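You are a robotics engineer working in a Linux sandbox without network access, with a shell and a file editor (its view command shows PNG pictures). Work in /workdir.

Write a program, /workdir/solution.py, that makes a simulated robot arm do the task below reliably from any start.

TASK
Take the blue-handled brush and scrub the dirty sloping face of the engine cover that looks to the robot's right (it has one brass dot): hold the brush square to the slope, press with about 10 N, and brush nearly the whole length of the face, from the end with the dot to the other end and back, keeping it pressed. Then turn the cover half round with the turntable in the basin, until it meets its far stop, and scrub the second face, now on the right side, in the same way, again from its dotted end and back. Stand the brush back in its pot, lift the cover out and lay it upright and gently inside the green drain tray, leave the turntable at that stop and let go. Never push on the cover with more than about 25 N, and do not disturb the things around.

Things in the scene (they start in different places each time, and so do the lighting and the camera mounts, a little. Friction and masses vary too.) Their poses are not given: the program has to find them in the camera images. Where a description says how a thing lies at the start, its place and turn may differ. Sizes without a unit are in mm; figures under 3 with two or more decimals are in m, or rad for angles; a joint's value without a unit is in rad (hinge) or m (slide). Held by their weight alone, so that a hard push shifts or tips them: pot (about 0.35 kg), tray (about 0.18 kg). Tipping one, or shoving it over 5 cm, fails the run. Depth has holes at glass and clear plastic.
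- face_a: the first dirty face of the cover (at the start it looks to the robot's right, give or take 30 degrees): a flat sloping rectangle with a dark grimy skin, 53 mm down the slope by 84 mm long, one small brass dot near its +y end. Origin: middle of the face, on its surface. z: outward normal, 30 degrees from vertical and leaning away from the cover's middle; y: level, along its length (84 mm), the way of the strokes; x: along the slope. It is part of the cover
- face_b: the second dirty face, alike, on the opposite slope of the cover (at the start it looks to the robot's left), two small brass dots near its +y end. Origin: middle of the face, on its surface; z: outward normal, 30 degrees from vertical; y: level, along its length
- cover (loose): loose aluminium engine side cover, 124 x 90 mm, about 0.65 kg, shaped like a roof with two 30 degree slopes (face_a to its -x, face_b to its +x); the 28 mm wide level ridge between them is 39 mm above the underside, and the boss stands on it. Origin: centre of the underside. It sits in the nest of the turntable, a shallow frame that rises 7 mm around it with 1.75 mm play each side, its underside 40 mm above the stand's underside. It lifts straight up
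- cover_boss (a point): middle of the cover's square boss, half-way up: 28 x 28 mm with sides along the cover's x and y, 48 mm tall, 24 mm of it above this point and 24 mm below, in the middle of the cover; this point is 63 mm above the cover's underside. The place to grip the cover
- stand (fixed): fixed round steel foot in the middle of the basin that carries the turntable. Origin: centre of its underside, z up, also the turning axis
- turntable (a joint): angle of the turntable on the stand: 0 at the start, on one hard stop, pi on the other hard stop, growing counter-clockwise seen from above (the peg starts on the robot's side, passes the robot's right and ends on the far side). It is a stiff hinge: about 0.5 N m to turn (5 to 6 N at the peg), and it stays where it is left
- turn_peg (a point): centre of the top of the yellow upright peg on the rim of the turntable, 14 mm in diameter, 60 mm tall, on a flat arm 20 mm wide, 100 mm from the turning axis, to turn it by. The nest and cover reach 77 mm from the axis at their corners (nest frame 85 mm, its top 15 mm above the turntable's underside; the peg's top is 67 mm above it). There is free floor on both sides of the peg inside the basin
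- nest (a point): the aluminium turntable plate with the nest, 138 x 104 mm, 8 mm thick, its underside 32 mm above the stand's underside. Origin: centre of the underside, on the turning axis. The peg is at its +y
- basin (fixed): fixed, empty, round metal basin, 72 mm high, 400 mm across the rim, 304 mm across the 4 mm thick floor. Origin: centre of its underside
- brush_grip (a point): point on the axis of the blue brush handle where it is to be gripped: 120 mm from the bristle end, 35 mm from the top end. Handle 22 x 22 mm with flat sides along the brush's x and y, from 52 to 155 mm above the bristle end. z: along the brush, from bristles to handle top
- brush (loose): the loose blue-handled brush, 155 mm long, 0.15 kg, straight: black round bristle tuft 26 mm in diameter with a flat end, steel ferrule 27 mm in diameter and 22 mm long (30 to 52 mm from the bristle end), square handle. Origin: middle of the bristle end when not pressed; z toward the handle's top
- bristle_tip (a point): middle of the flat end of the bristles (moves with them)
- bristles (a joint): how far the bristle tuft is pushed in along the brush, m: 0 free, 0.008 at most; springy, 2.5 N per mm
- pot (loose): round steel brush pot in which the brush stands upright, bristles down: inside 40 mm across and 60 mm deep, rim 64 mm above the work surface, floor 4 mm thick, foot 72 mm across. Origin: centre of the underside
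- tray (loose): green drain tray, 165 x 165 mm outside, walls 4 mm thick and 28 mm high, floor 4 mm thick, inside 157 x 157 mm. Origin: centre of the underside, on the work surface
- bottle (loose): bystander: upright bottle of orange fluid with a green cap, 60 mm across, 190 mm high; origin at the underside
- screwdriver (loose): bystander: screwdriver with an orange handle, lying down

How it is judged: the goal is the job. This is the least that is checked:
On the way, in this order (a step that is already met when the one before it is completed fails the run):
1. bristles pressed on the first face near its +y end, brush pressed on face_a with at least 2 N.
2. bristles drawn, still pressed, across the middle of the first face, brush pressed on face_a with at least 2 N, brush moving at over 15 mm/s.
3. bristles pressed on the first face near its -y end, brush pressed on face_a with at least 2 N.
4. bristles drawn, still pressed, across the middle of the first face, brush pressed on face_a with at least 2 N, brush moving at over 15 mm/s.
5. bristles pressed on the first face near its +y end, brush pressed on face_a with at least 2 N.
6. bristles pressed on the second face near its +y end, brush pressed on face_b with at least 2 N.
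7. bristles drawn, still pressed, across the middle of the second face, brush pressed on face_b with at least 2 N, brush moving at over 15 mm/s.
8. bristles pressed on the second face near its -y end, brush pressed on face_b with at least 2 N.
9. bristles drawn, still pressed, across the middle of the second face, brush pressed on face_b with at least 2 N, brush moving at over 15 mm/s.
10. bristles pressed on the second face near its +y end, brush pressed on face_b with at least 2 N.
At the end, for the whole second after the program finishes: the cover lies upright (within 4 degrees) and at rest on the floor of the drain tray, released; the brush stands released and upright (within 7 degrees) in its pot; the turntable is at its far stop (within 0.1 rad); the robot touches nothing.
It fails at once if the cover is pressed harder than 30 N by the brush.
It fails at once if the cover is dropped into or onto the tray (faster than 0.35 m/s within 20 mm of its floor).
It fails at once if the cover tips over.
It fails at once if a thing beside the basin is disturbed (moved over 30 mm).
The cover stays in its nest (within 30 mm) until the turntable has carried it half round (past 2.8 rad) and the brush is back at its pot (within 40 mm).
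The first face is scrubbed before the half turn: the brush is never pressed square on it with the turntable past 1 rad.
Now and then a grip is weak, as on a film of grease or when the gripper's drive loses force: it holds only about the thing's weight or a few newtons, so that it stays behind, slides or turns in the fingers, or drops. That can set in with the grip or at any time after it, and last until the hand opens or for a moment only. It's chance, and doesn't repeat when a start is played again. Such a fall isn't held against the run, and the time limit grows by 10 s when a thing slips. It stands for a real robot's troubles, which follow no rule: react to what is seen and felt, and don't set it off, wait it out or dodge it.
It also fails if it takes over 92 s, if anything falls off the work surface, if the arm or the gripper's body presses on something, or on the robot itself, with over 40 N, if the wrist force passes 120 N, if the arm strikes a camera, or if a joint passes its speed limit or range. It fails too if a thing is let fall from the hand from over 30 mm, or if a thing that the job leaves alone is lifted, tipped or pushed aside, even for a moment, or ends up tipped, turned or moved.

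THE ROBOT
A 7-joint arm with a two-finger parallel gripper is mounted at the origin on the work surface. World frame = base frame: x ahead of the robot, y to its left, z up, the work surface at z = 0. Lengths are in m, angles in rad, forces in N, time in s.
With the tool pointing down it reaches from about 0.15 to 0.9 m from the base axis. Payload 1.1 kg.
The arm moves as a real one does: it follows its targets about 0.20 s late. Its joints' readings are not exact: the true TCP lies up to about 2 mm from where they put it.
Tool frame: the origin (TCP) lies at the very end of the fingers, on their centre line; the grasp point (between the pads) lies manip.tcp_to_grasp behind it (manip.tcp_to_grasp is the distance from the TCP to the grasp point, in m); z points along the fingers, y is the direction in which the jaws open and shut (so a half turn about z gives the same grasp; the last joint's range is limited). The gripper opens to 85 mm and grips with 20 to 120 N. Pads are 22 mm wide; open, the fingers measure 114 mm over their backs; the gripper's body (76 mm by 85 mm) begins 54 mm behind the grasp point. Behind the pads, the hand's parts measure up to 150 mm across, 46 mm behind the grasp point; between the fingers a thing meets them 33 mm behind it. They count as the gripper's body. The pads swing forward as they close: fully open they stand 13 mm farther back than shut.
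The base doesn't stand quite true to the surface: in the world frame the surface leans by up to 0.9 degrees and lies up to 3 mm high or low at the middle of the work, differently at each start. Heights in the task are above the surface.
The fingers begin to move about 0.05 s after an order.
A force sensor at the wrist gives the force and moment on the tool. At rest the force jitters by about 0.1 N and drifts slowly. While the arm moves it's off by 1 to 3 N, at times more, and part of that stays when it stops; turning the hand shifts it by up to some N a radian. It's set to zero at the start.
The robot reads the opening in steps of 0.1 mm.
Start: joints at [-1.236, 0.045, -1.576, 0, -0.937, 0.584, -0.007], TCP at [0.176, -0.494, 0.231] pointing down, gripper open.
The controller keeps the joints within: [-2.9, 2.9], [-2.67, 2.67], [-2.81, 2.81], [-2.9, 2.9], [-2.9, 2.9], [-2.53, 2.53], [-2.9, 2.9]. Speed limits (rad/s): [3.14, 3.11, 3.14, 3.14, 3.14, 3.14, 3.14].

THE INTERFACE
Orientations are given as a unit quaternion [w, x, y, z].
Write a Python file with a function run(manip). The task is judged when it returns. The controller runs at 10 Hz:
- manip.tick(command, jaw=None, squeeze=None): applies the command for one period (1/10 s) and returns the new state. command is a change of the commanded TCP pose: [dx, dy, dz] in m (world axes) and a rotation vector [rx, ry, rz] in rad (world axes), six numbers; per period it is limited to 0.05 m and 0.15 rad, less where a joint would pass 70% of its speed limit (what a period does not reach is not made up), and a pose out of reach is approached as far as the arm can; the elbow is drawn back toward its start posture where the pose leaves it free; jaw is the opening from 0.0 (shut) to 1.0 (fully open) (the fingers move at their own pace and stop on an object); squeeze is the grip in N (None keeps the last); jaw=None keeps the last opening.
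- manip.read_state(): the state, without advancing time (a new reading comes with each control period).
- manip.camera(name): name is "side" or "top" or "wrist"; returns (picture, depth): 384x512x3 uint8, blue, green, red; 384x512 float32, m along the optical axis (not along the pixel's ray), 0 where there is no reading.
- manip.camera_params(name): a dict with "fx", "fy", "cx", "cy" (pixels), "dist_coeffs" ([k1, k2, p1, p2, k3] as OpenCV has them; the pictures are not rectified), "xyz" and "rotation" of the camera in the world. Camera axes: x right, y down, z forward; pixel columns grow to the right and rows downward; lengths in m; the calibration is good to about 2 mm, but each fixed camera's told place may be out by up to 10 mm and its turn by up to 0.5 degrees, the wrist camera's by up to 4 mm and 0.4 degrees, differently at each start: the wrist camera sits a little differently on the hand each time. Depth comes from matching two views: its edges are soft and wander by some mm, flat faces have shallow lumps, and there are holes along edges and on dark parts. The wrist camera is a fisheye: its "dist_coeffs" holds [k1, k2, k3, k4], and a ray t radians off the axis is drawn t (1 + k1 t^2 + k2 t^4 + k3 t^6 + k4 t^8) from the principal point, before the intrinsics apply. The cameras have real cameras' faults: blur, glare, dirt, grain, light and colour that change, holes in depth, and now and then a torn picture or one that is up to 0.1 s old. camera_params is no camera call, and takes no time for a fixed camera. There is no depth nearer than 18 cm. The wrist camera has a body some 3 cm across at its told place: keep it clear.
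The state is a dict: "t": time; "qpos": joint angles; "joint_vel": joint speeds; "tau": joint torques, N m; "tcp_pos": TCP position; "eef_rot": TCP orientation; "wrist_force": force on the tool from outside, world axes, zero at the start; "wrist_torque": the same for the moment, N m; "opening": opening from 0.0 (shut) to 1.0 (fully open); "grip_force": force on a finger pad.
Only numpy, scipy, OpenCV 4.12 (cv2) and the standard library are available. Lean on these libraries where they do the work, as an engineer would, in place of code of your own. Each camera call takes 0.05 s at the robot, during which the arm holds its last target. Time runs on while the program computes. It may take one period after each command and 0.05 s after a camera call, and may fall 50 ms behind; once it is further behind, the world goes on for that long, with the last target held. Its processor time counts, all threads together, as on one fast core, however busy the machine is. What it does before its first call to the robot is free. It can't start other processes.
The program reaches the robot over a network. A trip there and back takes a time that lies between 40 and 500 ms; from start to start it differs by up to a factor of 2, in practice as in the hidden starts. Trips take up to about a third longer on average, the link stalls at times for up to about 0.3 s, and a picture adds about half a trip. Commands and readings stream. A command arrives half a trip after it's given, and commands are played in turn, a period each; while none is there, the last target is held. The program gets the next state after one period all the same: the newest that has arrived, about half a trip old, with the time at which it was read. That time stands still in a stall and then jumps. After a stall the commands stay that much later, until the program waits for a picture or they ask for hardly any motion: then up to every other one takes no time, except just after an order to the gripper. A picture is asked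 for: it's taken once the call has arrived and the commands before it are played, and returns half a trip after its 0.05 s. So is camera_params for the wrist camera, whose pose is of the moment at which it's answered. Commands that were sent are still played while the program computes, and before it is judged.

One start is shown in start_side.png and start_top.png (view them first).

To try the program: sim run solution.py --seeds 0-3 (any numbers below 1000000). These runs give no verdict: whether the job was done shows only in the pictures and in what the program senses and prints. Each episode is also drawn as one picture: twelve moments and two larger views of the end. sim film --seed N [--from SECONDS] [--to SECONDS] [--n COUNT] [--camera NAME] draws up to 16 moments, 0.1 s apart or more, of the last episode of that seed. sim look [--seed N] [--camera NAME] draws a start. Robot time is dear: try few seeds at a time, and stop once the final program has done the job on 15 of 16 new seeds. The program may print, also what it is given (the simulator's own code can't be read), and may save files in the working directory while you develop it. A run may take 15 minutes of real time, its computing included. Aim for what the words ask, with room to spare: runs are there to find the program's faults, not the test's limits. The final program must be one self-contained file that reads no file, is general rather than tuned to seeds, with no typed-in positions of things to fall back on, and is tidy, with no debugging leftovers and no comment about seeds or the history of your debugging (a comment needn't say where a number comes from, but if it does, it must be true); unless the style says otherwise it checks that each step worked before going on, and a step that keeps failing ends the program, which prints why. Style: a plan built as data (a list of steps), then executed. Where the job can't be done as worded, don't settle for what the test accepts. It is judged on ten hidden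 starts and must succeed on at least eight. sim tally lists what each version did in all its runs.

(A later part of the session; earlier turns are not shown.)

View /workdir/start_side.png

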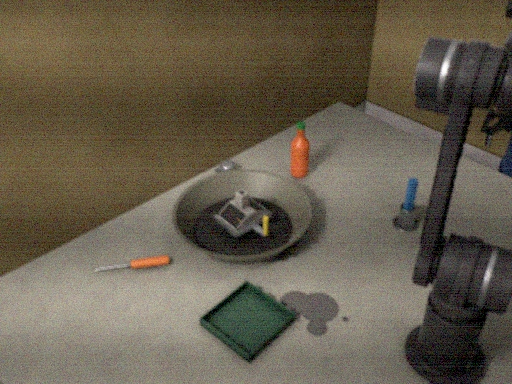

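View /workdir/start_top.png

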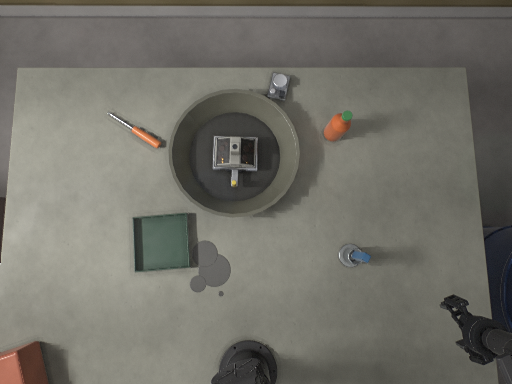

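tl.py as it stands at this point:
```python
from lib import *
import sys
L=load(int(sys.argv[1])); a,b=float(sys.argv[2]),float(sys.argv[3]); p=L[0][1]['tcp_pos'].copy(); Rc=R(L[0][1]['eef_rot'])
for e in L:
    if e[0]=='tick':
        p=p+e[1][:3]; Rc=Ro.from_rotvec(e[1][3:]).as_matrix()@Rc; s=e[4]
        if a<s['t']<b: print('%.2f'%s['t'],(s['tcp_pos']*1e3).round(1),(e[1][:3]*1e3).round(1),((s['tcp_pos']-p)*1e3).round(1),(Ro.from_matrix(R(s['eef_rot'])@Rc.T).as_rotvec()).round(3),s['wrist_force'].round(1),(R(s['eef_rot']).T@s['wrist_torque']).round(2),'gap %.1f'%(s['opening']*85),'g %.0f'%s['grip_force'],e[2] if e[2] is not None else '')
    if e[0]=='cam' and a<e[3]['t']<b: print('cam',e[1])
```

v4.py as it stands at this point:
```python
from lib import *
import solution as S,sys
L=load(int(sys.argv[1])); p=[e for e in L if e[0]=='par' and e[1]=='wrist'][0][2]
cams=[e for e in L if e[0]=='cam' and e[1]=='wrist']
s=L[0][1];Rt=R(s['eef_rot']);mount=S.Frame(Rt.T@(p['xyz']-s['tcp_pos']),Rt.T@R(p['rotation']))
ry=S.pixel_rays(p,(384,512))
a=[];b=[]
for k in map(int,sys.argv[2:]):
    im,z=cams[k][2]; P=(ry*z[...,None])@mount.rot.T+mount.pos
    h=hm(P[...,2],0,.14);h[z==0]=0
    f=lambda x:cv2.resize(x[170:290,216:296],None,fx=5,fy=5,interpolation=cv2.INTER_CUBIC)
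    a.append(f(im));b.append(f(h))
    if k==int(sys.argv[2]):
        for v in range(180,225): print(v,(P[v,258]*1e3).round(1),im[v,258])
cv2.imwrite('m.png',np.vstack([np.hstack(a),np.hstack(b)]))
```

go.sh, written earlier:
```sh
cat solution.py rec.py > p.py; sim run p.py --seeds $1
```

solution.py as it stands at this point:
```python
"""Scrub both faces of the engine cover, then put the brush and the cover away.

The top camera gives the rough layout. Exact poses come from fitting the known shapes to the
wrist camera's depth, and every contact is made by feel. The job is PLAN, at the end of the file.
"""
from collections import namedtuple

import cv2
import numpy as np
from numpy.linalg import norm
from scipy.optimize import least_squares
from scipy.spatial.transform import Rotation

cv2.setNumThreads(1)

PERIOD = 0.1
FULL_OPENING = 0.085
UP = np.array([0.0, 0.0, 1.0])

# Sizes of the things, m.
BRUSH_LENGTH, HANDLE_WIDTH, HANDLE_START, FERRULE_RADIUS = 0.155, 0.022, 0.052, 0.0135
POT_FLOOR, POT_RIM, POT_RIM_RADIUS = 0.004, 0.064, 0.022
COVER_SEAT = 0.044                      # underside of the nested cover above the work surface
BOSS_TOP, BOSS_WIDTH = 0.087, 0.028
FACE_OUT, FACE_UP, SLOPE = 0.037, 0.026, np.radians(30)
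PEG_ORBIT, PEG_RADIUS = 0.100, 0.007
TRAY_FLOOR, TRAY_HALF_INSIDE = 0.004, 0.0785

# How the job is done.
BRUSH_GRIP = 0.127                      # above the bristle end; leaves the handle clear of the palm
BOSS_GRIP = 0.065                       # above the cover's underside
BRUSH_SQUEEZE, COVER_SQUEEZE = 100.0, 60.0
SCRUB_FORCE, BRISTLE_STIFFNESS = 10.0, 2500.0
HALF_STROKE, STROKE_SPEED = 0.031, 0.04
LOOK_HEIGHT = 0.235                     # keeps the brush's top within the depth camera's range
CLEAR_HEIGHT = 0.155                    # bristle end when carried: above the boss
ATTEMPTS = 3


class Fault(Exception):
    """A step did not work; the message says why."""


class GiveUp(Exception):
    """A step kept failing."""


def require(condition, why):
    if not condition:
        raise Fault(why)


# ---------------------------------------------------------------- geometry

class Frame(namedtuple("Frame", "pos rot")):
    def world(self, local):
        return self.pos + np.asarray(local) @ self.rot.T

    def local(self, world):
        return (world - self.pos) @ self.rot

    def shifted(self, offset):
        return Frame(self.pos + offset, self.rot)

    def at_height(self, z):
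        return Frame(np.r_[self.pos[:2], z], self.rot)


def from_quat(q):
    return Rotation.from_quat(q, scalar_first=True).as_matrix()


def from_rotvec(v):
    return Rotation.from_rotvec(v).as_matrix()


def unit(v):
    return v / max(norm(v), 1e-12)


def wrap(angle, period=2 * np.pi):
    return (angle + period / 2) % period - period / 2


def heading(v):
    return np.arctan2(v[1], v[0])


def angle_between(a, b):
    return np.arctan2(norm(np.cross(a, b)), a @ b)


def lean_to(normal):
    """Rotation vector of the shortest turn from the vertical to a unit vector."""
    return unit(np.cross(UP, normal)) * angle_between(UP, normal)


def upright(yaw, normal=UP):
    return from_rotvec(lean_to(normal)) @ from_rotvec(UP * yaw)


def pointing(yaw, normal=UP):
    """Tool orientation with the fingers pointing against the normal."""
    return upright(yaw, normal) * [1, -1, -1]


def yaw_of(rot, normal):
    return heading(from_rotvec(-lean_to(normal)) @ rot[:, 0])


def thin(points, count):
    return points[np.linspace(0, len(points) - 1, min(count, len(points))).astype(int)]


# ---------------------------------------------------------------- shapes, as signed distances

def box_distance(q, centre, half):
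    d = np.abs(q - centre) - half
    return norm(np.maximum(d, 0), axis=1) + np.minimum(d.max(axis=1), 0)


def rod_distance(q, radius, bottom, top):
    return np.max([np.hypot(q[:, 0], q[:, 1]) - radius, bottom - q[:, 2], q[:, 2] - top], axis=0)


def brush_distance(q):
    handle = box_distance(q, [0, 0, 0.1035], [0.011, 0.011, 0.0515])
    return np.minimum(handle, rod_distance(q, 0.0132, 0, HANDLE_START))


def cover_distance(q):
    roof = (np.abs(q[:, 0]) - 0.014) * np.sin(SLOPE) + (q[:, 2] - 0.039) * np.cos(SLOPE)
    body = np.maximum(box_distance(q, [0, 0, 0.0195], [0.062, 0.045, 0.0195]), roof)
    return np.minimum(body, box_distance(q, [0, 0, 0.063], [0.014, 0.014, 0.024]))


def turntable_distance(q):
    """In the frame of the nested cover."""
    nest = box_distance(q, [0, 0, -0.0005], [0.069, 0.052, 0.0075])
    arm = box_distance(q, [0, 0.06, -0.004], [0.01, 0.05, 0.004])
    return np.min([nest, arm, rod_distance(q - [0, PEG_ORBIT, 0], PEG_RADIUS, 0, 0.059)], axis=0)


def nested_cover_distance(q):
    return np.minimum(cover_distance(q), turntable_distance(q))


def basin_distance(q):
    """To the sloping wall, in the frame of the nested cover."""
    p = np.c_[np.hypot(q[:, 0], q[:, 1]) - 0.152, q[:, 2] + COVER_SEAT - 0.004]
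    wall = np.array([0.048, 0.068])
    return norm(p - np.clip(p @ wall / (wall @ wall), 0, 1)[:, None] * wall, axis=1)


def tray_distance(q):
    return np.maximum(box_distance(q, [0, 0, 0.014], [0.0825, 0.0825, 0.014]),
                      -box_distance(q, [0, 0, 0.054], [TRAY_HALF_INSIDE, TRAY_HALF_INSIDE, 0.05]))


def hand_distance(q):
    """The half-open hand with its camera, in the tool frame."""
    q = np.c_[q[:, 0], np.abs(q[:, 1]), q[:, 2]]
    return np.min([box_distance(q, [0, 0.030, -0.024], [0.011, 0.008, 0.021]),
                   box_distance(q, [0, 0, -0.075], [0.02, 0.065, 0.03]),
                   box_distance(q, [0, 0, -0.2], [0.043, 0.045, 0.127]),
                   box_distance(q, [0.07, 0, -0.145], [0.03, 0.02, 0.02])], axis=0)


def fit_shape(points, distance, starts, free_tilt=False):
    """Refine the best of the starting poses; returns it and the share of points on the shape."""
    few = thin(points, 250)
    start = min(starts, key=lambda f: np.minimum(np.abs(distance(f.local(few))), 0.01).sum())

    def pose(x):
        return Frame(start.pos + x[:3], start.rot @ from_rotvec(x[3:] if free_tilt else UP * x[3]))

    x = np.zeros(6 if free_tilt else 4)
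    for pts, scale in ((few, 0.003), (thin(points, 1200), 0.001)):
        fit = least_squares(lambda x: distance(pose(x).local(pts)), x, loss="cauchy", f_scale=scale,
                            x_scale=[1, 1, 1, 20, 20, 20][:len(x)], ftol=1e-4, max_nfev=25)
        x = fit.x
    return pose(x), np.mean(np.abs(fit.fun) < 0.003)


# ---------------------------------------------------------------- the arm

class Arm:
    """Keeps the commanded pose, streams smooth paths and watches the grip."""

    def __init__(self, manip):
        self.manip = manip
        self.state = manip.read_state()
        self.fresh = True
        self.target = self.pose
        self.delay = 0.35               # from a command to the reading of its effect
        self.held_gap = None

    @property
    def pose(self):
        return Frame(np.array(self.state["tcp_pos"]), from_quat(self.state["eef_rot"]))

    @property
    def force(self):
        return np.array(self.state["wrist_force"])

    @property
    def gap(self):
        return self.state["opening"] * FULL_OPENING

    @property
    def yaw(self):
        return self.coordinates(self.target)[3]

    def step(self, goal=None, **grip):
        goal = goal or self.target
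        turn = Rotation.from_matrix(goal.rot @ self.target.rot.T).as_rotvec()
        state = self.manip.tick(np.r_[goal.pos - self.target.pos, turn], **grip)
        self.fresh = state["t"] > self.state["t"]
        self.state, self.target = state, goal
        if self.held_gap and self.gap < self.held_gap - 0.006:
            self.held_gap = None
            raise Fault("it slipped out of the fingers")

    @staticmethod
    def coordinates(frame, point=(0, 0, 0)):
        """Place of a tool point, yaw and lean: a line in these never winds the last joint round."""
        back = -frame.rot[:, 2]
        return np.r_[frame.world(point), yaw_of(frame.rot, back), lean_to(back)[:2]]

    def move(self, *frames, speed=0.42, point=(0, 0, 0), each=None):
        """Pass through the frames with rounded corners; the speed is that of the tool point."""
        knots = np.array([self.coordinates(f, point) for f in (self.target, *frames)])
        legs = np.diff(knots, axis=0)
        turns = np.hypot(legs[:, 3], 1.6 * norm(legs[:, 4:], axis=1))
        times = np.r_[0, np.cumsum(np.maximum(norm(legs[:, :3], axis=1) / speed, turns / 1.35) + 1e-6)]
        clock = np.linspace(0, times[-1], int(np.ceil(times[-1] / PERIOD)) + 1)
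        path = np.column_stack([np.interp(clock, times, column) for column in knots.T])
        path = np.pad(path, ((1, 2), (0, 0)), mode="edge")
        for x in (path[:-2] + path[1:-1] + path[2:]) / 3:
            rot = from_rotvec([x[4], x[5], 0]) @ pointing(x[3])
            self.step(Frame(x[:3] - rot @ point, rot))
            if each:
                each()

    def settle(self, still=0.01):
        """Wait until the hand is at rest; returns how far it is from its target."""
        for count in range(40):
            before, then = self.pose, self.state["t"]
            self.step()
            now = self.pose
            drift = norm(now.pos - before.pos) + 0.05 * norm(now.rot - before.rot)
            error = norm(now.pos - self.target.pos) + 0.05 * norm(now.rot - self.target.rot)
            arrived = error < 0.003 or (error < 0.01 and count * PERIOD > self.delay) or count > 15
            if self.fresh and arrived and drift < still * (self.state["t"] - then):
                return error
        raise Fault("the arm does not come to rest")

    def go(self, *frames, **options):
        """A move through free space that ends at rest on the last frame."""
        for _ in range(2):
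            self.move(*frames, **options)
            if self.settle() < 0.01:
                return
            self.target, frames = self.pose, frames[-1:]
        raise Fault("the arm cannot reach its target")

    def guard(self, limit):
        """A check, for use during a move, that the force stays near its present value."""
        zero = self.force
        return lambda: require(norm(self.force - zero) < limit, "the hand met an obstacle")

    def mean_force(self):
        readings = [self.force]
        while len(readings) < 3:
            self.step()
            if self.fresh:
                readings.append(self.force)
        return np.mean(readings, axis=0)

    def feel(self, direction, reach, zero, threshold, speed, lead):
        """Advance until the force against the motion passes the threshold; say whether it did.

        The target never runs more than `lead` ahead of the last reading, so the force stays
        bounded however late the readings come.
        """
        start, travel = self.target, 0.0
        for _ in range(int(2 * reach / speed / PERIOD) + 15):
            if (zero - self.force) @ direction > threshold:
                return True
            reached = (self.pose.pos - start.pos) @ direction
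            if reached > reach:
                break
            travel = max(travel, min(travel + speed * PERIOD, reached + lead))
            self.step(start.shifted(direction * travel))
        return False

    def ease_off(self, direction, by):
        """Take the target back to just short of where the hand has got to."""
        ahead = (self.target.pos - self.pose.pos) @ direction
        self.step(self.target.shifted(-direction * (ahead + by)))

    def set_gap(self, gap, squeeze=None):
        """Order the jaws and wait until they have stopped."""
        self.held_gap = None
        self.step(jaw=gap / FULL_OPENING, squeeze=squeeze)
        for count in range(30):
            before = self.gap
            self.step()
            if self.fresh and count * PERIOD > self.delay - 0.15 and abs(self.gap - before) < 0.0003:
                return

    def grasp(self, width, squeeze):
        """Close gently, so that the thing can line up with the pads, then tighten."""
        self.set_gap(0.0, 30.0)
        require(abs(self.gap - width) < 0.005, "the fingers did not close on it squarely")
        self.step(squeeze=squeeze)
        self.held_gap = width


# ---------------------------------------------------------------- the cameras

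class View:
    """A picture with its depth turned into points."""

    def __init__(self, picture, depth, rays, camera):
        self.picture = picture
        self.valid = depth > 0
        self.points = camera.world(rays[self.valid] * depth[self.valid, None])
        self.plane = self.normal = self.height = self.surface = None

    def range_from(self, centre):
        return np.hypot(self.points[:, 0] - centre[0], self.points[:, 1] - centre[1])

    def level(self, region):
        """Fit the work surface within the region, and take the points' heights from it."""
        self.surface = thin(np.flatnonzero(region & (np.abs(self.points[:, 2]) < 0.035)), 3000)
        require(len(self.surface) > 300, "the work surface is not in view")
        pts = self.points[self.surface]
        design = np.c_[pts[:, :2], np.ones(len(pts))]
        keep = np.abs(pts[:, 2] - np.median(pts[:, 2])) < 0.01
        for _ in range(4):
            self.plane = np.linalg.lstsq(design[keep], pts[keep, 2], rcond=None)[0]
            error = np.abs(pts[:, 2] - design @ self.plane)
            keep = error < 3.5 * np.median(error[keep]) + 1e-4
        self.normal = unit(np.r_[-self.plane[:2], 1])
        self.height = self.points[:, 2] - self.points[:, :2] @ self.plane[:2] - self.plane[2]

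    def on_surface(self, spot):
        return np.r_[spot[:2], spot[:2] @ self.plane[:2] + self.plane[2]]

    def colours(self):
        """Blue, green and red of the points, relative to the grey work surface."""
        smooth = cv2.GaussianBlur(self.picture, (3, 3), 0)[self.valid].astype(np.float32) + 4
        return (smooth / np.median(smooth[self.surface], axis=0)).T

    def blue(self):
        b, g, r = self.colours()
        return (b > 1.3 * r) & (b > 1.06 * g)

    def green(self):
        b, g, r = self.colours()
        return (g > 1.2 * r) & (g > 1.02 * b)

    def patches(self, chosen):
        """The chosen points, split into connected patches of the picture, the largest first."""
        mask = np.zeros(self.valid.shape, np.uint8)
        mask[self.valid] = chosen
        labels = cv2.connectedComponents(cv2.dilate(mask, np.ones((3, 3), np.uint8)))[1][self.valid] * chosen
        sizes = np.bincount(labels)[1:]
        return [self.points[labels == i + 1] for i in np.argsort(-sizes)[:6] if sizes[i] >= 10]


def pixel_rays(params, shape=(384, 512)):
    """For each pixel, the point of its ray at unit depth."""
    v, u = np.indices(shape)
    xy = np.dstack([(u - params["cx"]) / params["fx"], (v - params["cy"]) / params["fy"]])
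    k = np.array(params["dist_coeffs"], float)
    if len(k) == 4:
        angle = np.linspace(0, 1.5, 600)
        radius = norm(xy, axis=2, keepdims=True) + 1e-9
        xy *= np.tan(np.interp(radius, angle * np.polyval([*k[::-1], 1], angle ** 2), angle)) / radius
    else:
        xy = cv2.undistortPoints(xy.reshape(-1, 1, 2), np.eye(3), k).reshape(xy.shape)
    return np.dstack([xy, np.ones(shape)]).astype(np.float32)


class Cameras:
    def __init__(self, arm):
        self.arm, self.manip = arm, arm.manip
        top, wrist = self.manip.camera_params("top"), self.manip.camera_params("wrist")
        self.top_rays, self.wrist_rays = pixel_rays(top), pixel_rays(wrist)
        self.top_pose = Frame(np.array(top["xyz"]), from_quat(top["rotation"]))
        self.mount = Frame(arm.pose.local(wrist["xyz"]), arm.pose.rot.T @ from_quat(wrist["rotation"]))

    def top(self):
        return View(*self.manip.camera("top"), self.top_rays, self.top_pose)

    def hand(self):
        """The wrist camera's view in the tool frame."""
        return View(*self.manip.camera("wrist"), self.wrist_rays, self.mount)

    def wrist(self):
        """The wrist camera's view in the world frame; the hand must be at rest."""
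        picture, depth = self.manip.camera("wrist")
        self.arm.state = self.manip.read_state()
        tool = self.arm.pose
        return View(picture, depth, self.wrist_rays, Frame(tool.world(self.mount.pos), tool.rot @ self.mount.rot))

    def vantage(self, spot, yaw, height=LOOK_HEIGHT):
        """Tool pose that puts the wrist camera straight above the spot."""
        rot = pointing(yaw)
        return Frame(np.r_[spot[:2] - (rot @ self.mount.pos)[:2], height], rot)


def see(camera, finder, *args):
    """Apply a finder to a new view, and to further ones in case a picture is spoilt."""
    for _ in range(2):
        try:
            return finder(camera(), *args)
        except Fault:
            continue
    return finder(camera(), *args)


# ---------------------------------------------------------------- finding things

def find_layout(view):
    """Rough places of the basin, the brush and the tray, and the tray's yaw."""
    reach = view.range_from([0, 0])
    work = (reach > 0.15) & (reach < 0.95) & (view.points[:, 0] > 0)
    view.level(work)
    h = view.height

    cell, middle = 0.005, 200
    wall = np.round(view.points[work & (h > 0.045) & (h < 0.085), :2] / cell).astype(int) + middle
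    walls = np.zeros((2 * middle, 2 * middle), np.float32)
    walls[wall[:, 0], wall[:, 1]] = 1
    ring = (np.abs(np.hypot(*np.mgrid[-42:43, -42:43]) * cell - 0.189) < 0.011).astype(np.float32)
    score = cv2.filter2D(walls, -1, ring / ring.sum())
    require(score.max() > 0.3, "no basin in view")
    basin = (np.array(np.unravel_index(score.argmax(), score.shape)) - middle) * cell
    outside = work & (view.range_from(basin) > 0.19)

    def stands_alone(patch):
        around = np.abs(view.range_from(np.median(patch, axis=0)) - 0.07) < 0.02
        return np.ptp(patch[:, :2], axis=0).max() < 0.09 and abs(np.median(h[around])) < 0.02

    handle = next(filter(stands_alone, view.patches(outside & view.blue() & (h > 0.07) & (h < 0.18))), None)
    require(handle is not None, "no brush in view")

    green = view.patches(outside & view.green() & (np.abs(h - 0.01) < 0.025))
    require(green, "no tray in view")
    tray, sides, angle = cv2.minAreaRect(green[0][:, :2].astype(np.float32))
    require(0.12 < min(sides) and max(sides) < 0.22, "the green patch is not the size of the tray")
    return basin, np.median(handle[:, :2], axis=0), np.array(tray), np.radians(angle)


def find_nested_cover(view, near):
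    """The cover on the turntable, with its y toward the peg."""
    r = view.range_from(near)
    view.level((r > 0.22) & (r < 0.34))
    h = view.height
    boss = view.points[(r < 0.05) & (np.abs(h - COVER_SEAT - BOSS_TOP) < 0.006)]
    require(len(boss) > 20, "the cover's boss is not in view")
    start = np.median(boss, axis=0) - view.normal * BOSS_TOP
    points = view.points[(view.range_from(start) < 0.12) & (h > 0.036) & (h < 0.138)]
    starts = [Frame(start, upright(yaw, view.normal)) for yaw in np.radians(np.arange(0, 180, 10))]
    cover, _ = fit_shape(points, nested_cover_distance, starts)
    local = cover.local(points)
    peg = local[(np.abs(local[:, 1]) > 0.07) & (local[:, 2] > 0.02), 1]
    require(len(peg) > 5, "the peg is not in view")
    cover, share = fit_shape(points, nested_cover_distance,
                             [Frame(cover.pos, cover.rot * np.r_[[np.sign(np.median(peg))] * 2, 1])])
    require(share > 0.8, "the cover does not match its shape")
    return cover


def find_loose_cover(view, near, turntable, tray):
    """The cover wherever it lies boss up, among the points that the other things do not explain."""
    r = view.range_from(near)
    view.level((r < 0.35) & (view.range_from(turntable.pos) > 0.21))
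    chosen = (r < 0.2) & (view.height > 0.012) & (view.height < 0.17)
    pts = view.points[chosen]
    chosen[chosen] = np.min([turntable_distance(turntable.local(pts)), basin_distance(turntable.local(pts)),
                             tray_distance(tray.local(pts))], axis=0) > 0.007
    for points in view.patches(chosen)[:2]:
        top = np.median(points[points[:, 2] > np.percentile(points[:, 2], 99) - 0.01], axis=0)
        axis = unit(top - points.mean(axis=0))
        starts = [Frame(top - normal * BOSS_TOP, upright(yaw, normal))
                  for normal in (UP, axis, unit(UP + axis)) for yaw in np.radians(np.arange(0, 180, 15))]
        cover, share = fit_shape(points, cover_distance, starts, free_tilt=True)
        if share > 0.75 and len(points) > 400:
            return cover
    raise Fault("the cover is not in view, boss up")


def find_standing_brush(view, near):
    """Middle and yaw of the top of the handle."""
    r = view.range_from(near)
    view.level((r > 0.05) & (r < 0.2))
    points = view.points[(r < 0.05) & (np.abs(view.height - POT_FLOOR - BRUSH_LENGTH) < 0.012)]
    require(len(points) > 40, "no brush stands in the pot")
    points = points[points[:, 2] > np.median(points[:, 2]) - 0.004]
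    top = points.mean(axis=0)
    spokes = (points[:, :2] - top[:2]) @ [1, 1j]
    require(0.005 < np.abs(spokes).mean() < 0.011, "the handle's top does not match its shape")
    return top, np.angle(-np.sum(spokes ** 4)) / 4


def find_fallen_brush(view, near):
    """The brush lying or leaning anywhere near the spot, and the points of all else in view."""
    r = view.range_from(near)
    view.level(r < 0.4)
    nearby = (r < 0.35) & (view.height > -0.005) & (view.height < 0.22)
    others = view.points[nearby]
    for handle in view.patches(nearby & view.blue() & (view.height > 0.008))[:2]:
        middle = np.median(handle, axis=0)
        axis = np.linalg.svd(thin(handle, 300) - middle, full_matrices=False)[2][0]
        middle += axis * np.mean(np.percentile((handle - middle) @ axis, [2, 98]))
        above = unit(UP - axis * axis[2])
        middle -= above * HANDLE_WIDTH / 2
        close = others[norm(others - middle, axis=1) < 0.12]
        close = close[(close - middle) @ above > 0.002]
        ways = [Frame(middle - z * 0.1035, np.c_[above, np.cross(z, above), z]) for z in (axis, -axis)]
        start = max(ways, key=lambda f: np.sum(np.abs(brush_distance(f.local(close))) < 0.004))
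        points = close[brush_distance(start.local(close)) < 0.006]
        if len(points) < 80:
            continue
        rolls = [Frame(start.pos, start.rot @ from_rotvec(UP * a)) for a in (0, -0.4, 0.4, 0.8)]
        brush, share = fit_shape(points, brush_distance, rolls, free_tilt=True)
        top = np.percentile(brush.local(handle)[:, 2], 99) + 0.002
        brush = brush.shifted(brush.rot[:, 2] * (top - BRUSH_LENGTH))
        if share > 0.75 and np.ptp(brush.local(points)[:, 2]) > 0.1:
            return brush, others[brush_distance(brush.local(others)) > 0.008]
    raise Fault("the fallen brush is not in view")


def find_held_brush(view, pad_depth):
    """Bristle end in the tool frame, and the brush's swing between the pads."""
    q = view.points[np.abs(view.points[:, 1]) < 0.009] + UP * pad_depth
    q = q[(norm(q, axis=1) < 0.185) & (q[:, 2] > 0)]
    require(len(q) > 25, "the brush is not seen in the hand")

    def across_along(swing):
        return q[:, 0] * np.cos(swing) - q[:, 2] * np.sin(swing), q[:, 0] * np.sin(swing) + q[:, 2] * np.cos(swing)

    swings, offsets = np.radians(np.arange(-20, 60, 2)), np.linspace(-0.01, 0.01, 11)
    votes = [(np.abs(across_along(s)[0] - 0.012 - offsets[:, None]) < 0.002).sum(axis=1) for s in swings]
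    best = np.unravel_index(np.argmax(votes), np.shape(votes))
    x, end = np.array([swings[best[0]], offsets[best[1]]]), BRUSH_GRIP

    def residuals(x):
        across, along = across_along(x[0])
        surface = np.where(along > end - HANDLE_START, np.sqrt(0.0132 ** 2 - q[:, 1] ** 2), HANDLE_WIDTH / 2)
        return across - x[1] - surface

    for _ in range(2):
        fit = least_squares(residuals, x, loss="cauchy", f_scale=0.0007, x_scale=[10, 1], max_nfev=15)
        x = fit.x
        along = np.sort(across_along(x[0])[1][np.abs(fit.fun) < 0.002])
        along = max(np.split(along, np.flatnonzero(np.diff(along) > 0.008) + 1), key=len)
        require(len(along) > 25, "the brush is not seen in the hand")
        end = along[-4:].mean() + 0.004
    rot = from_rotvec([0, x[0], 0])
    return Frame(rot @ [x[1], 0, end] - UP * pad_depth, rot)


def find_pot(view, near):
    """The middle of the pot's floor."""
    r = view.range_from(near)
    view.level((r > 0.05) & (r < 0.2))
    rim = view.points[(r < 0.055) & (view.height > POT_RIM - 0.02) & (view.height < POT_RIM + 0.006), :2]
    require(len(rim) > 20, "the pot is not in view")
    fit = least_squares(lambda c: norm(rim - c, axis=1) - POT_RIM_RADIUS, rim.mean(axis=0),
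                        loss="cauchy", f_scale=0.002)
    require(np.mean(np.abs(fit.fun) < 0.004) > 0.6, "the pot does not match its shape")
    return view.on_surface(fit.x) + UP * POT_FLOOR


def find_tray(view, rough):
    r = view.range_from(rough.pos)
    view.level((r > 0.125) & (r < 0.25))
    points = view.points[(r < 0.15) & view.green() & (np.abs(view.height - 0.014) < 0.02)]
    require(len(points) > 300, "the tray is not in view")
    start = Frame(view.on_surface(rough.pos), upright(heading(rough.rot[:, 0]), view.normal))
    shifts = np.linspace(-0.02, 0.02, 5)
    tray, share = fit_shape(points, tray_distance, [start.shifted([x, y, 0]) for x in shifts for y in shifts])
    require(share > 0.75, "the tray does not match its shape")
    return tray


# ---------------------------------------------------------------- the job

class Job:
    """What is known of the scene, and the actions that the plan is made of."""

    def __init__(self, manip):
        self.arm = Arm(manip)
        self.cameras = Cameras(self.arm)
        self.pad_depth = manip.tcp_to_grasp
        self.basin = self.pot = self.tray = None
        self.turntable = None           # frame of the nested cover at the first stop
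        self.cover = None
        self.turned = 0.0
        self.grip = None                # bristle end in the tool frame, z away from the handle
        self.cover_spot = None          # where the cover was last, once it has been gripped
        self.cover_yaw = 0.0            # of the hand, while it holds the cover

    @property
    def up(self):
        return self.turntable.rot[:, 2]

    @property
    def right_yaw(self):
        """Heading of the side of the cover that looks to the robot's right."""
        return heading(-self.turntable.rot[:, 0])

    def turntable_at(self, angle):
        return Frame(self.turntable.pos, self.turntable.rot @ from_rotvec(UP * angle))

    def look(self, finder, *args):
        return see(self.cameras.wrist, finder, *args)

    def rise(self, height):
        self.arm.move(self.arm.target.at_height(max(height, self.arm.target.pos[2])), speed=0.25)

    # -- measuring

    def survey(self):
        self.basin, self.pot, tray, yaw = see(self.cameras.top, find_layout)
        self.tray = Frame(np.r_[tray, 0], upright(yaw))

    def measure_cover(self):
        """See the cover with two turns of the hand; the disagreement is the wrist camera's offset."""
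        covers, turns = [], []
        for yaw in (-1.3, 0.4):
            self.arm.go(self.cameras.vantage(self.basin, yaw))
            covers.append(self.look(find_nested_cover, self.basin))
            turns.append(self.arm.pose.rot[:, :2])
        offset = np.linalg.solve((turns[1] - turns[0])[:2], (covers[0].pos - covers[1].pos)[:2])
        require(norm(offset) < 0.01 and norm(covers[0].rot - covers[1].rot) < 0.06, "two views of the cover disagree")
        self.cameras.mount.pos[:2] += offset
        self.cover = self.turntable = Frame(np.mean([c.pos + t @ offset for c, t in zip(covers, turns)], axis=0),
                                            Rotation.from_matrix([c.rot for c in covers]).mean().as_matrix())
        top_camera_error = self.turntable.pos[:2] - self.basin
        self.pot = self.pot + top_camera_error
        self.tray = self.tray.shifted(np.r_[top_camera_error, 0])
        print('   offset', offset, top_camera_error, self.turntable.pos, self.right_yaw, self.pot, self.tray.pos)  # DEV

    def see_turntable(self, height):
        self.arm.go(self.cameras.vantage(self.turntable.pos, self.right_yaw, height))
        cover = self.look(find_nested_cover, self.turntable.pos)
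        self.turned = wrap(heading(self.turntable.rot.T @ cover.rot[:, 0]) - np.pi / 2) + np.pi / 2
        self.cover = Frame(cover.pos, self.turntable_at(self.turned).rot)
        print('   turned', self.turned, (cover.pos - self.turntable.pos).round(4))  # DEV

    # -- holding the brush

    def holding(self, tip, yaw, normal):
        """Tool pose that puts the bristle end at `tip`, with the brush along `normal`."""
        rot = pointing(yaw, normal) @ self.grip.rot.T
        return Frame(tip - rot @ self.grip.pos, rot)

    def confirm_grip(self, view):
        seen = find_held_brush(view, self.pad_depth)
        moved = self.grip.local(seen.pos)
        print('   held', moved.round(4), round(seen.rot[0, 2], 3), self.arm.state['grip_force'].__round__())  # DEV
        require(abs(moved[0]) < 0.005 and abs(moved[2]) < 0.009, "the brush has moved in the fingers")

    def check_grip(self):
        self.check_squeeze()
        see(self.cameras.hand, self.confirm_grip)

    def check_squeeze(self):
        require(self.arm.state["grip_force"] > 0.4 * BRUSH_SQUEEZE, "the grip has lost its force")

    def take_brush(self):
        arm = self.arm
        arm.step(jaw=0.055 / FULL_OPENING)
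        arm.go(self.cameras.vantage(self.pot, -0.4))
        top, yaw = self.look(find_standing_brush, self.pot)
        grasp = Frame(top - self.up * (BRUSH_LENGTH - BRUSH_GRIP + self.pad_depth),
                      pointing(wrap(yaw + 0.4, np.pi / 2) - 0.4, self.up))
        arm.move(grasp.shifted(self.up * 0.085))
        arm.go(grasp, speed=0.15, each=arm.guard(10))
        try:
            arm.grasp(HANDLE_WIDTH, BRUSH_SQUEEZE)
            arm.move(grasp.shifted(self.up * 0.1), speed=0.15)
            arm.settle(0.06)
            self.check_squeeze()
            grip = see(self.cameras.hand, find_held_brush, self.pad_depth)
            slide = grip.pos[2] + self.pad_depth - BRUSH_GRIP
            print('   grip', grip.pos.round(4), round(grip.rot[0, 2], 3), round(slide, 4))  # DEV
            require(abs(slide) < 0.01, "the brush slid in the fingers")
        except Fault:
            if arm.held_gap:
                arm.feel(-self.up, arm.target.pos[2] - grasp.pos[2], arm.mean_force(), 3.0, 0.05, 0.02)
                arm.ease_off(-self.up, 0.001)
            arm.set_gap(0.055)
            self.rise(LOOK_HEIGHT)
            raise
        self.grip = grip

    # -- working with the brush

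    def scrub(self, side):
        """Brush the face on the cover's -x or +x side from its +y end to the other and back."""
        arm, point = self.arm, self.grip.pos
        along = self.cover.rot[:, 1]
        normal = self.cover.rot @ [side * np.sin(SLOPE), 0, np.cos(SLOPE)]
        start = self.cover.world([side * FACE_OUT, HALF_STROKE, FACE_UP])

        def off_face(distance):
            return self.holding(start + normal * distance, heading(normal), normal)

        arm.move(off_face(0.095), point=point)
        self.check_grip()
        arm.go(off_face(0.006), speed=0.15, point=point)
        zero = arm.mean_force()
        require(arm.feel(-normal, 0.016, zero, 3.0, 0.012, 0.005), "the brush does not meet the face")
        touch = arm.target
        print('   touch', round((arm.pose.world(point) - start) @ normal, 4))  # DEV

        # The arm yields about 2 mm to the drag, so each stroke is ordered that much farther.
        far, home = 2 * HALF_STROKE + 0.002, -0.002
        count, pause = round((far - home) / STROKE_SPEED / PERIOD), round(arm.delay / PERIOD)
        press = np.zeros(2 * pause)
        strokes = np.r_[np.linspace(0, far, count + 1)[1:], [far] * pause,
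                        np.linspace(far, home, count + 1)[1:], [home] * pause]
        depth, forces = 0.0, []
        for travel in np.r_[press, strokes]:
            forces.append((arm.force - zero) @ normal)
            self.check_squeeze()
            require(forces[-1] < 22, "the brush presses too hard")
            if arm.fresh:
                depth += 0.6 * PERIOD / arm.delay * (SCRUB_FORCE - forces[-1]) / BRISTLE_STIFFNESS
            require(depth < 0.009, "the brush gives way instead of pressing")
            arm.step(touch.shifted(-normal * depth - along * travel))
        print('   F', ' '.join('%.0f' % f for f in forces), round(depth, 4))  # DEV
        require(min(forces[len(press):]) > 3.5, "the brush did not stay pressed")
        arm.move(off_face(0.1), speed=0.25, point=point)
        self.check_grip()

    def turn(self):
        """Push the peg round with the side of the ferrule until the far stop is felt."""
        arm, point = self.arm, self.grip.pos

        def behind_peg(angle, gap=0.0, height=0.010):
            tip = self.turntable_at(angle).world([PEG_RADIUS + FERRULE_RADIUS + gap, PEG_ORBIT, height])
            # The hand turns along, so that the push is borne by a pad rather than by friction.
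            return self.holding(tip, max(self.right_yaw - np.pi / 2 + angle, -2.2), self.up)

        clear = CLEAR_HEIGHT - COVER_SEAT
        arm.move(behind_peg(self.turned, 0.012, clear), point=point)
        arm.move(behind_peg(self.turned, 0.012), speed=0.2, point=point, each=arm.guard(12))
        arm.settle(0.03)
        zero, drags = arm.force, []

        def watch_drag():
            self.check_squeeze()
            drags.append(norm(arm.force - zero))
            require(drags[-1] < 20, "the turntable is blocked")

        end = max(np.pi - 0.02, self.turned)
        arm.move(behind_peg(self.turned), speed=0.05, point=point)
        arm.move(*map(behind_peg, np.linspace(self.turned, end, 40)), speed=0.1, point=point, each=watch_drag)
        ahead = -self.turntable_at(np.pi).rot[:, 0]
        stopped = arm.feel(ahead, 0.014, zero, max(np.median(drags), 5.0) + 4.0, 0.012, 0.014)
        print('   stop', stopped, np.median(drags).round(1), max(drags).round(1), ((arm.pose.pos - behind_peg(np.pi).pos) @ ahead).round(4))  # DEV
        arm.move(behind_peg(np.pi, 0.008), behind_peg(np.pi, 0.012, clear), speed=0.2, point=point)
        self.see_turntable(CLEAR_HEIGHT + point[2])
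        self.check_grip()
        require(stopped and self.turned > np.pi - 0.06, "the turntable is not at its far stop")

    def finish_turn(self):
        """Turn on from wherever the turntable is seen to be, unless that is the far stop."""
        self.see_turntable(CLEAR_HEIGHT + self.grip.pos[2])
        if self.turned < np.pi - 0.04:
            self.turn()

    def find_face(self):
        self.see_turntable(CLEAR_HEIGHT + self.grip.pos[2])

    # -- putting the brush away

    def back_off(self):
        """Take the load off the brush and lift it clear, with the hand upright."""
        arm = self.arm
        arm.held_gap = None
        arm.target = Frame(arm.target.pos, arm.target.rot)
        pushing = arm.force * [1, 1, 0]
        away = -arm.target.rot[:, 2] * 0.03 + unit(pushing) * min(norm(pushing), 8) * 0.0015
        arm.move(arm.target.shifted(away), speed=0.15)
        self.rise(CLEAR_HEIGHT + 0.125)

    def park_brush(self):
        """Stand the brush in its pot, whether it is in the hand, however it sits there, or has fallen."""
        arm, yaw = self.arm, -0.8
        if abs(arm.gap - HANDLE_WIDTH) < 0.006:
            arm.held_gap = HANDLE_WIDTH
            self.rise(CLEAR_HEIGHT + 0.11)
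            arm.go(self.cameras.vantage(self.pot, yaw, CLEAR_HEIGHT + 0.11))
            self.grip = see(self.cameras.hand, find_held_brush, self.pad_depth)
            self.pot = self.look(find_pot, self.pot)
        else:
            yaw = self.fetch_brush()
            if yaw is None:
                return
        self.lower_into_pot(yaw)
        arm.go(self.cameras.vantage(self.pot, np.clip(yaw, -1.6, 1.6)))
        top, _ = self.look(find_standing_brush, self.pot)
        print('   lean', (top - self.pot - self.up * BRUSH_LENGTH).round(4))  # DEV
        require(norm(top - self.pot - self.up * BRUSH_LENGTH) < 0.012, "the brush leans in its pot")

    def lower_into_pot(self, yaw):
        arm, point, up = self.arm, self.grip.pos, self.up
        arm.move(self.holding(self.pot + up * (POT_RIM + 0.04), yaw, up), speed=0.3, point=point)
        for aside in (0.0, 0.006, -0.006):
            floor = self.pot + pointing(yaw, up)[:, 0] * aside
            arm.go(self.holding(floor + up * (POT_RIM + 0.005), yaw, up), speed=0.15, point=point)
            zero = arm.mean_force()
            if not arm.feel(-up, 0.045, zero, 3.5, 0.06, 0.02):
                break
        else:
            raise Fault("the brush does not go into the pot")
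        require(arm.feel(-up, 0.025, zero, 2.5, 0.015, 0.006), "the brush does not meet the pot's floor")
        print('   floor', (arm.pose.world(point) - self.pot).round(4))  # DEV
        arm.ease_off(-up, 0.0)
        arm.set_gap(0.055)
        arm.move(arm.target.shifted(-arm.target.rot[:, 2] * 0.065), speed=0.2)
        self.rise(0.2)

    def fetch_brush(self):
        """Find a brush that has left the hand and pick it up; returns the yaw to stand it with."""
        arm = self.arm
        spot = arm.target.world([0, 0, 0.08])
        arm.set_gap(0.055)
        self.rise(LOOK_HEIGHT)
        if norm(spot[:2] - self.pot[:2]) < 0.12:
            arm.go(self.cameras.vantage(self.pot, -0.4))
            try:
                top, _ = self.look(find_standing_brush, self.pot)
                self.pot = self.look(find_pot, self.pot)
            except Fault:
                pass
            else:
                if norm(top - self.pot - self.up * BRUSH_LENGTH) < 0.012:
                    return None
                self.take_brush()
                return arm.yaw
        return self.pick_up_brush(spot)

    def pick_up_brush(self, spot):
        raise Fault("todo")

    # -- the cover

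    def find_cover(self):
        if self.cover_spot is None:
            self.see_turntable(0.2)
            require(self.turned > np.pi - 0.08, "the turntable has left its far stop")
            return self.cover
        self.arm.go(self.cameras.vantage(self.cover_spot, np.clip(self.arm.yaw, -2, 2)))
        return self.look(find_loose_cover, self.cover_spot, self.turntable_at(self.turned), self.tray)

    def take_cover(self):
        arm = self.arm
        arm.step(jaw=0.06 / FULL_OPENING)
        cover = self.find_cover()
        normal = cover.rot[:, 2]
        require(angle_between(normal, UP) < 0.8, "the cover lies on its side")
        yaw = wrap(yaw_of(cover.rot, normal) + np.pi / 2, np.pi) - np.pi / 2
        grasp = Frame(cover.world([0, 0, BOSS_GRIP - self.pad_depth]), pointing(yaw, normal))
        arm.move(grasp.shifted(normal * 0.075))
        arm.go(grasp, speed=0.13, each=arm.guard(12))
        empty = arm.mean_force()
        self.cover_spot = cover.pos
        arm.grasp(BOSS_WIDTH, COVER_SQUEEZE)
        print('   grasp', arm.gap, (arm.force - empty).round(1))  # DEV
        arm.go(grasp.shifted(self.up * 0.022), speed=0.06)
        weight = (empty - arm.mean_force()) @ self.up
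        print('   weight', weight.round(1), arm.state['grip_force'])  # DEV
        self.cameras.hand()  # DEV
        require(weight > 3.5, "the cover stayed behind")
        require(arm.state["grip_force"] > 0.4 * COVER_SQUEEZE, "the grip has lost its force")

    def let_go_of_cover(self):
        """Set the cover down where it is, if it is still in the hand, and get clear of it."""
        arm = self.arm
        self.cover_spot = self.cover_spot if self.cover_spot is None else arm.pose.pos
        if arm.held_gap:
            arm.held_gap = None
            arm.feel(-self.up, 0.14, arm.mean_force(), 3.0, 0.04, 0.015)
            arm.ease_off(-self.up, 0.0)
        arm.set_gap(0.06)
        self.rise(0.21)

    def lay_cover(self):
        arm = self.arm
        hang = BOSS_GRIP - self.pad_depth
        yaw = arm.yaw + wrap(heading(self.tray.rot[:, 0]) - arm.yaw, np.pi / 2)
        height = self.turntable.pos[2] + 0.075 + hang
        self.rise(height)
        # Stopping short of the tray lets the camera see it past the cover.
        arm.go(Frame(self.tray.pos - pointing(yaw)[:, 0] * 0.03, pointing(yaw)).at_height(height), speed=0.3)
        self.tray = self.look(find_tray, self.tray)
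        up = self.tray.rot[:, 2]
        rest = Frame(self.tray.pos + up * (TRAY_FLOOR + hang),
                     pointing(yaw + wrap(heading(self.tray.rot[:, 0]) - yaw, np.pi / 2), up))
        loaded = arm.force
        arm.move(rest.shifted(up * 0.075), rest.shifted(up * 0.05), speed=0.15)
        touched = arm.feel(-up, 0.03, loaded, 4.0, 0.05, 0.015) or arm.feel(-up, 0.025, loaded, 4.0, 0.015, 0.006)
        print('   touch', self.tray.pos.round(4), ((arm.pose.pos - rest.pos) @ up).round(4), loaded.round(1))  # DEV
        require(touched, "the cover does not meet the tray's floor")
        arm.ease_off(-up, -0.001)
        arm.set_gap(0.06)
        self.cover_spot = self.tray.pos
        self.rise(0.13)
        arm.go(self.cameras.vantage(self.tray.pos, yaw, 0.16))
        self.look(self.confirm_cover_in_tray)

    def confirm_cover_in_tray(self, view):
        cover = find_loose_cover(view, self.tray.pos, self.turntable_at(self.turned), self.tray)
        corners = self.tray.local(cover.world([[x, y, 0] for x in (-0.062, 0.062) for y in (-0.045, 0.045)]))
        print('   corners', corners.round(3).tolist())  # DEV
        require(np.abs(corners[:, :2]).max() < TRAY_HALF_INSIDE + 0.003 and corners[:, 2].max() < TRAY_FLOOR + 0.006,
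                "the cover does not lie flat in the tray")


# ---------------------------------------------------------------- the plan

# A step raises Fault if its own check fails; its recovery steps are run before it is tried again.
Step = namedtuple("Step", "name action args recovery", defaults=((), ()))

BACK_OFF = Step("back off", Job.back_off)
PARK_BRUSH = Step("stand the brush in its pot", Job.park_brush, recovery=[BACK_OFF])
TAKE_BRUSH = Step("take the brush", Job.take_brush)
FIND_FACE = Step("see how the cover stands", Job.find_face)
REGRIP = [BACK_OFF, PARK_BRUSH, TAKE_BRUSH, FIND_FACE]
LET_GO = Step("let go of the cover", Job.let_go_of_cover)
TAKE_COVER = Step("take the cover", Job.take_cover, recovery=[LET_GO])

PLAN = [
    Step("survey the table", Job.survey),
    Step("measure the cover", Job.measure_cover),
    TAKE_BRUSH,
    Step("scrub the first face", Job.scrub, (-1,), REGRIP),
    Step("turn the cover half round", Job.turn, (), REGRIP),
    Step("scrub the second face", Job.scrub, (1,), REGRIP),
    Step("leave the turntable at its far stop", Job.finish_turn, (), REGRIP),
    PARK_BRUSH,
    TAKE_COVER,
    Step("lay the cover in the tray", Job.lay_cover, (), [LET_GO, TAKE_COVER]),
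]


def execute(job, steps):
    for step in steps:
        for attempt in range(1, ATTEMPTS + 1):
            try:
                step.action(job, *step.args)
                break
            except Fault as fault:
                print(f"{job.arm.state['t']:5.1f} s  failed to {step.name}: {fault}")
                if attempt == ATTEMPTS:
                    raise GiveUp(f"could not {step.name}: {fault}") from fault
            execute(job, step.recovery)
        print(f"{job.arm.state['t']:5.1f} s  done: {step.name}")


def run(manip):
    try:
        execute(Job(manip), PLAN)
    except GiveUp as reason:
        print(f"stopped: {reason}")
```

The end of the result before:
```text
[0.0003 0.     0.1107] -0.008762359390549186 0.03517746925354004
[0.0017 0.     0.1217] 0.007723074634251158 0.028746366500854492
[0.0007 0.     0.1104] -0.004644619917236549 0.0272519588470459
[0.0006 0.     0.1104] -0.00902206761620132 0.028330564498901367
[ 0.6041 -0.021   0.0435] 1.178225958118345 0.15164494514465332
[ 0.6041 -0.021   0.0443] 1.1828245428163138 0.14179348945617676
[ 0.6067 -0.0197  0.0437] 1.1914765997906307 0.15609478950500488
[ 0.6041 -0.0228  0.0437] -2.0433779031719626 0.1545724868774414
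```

```bash
cd /workdir; sed -i 's/end = along\[-4:\].mean() + 0.004/end = along[-4:].mean() + 0.002/' solution.py; sh go.sh 1-2
```

```text
seed 1: ran (72.38 s, 0.16 s of it while the program computed)
  peaks (forces smoothed over 0.04 s; joint_speed as a share of its limit): {'wrist_N': 14.96, 'joint_speed': 0.45}
  printed:
      0.0 s  done: survey the table
       offset [0.00321987 0.0029324 ] [ 0.00666271 -0.0132416 ] [ 0.63166271 -0.0482416   0.04200794] -1.182440912801335 [ 0.50699188 -0.29745658] [0.48885329 0.34679084 0.        ]
      5.1 s  done: measure the cover
     14.1 s  failed to take the brush: the grip has lost its force
       grip [0.0005 0.     0.1083] 0.0 -0.0
     19.2 s  done: take the brush
       held [-0.0006  0.     -0.    ] -0.011 101
       touch 0.0009
       F 5 6 7 8 9 9 9 9 10 9 8 8 9 8 8 9 9 9 9 9 9 9 9 9 10 10 10 10 11 12 11 11 11 11 11 10 11 11 11 10 10 10 10 11 0.0015
       held [-0.0001  0.      0.001 ] -0.007 101
     27.7 s  done: scrub the first face
       stop True 5.2 6.1 0.0001
       turned 3.1447764431648277 [-0.0006 -0.0018 -0.0004]
       held [-0.0003  0.      0.0006] -0.008 101
     38.1 s  done: turn the cover half round
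       held [-0.0005  0.      0.0001] -0.011 101
       touch 0.0022
       F 3 4 6 7 8 8 9 8 8 9 9 9 9 9 9 9 9 9 9 9 9 10 10 10 10 10 10 10 10 8 8 8 8 9 9 9 10 9 9 9 10 9 9 10 0.004
       held [-0.0008  0.      0.0028] -0.017 101
     46.7 s  done: scrub the second face
       turned 3.1382252967338875 [-0.0021  0.0014 -0.0001]
     48.4 s  done: leave the turntable at its far stop
       floor [ 0.0003 -0.0006 -0.0007]
       lean [ 0.0001  0.0004 -0.    ]
     57.1 s  done: stand the brush in its pot
       turned 3.1319762202307952 [-0.0004  0.0014 -0.0003]
       grasp 0.027301522248243556 [ 0.1 -1.   6.3]
       weight 6.9 59.63840961456299
     62.8 s  done: take the cover
       touch [ 0.4883  0.3475 -0.0005] 0.0006 [-0.4 -0.3 -6.6]
       corners [[-0.063, -0.047, 0.004], [-0.062, 0.043, 0.004], [0.061, -0.047, 0.004], [0.062, 0.043, 0.004]]
     71.0 s  done: lay the cover in the tray
    log 3
seed 2: ran (65.12 s, 0.38 s of it while the program computed)
  peaks (forces smoothed over 0.04 s; joint_speed as a share of its limit): {'wrist_N': 18.73, 'joint_speed': 0.46}
  printed:
      0.0 s  done: survey the table
       offset [ 0.0039705  -0.00202448] [-0.01491667  0.00364137] [ 0.60508333 -0.02135863  0.04392039] -1.9584858662744178 [0.47910695 0.4365796 ] [ 0.47256853 -0.37073934  0.        ]
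      5.1 s  done: measure the cover
       grip [0.0006 0.     0.1083] -0.006 -0.0
     10.9 s  done: take the brush
       held [ 0.0001  0.     -0.0033] -0.006 101
       touch 0.0002
       F 4 5 7 8 8 9 9 10 12 14 15 14 14 13 13 12 12 12 11 12 11 11 11 10 11 10 10 10 11 10 11 11 11 10 10 10 10 10 10 10 9 9 10 10 -0.0014
       held [-0.0001  0.      0.0006] -0.013 101
     20.1 s  done: scrub the first face
       stop True 5.6 6.4 0.0009
       turned 3.1450895569751696 [-0.0017 -0.0015 -0.0003]
       held [-0.      0.     -0.0028] -0.008 101
     30.4 s  done: turn the cover half round
       held [0.0003 0.     0.0009] -0.002 101
       touch 0.0001
       F 5 6 7 8 9 9 9 9 10 13 13 14 13 13 13 12 12 12 11 11 11 11 10 10 10 9 10 10 10 10 10 10 10 10 10 10 10 11 10 10 11 10 10 10 -0.0011
       held [0.0007 0.     0.    ] 0.003 101
     39.0 s  done: scrub the second face
       turned 3.1405107093932108 [-0.0006  0.0021 -0.0004]
     40.7 s  done: leave the turntable at its far stop
       floor [ 0.0004 -0.0005 -0.0035]
       lean [-0.0003 -0.     -0.0019]
     49.9 s  done: stand the brush in its pot
       turned 3.1332352039345954 [ 0.0006  0.0007 -0.0007]
       grasp 0.027301522248243556 [-1.9 -0.6 10.1]
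       weight 7.4 60.03831624984741
     55.9 s  done: take the cover
       touch [ 0.4758 -0.3704 -0.004 ] 0.0002 [-0.2 -0.2 -7. ]
       corners [[-0.063, -0.044, 0.004], [-0.062, 0.046, 0.004], [0.061, -0.045, 0.003], [0.062, 0.045, 0.004]]
     63.8 s  done: lay the cover in the tray
    log 2
seed 1 drawn, picture: /workdir/pics/film_5_1.png
seed 2 drawn, picture: /workdir/pics/film_5_2.png
2 run
```

View /workdir/pics/film_5_1.png

```bash
cd /workdir; python3 tl.py 3 8 15 | cut -c1-170; echo; python3 tl.py 2 42 63 | cut -c1-170; python3 v4.py 2 -3 -2 >/dev/null
```

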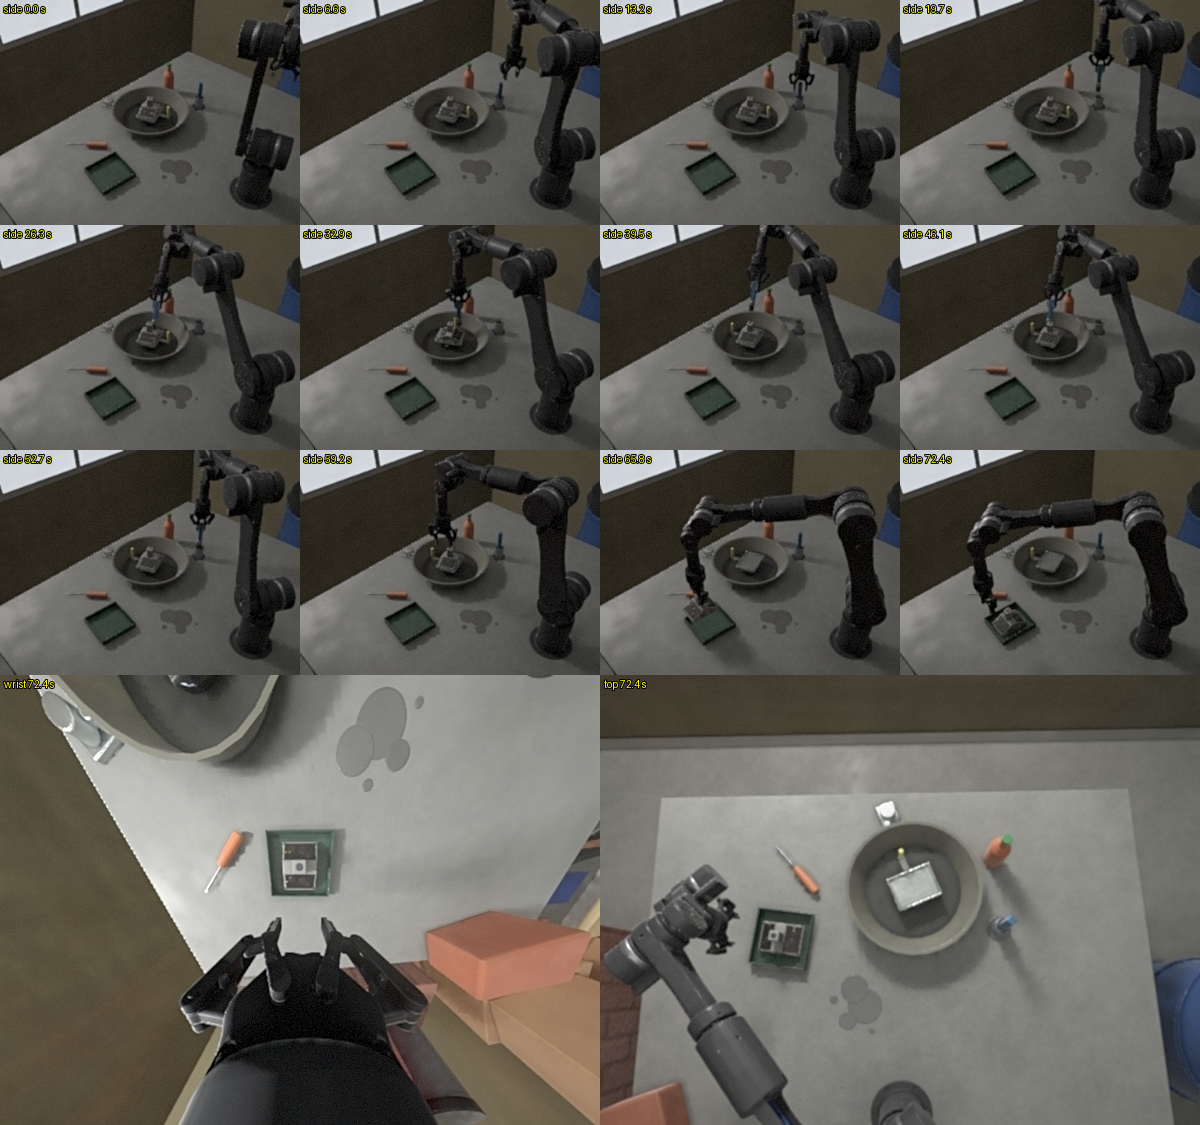

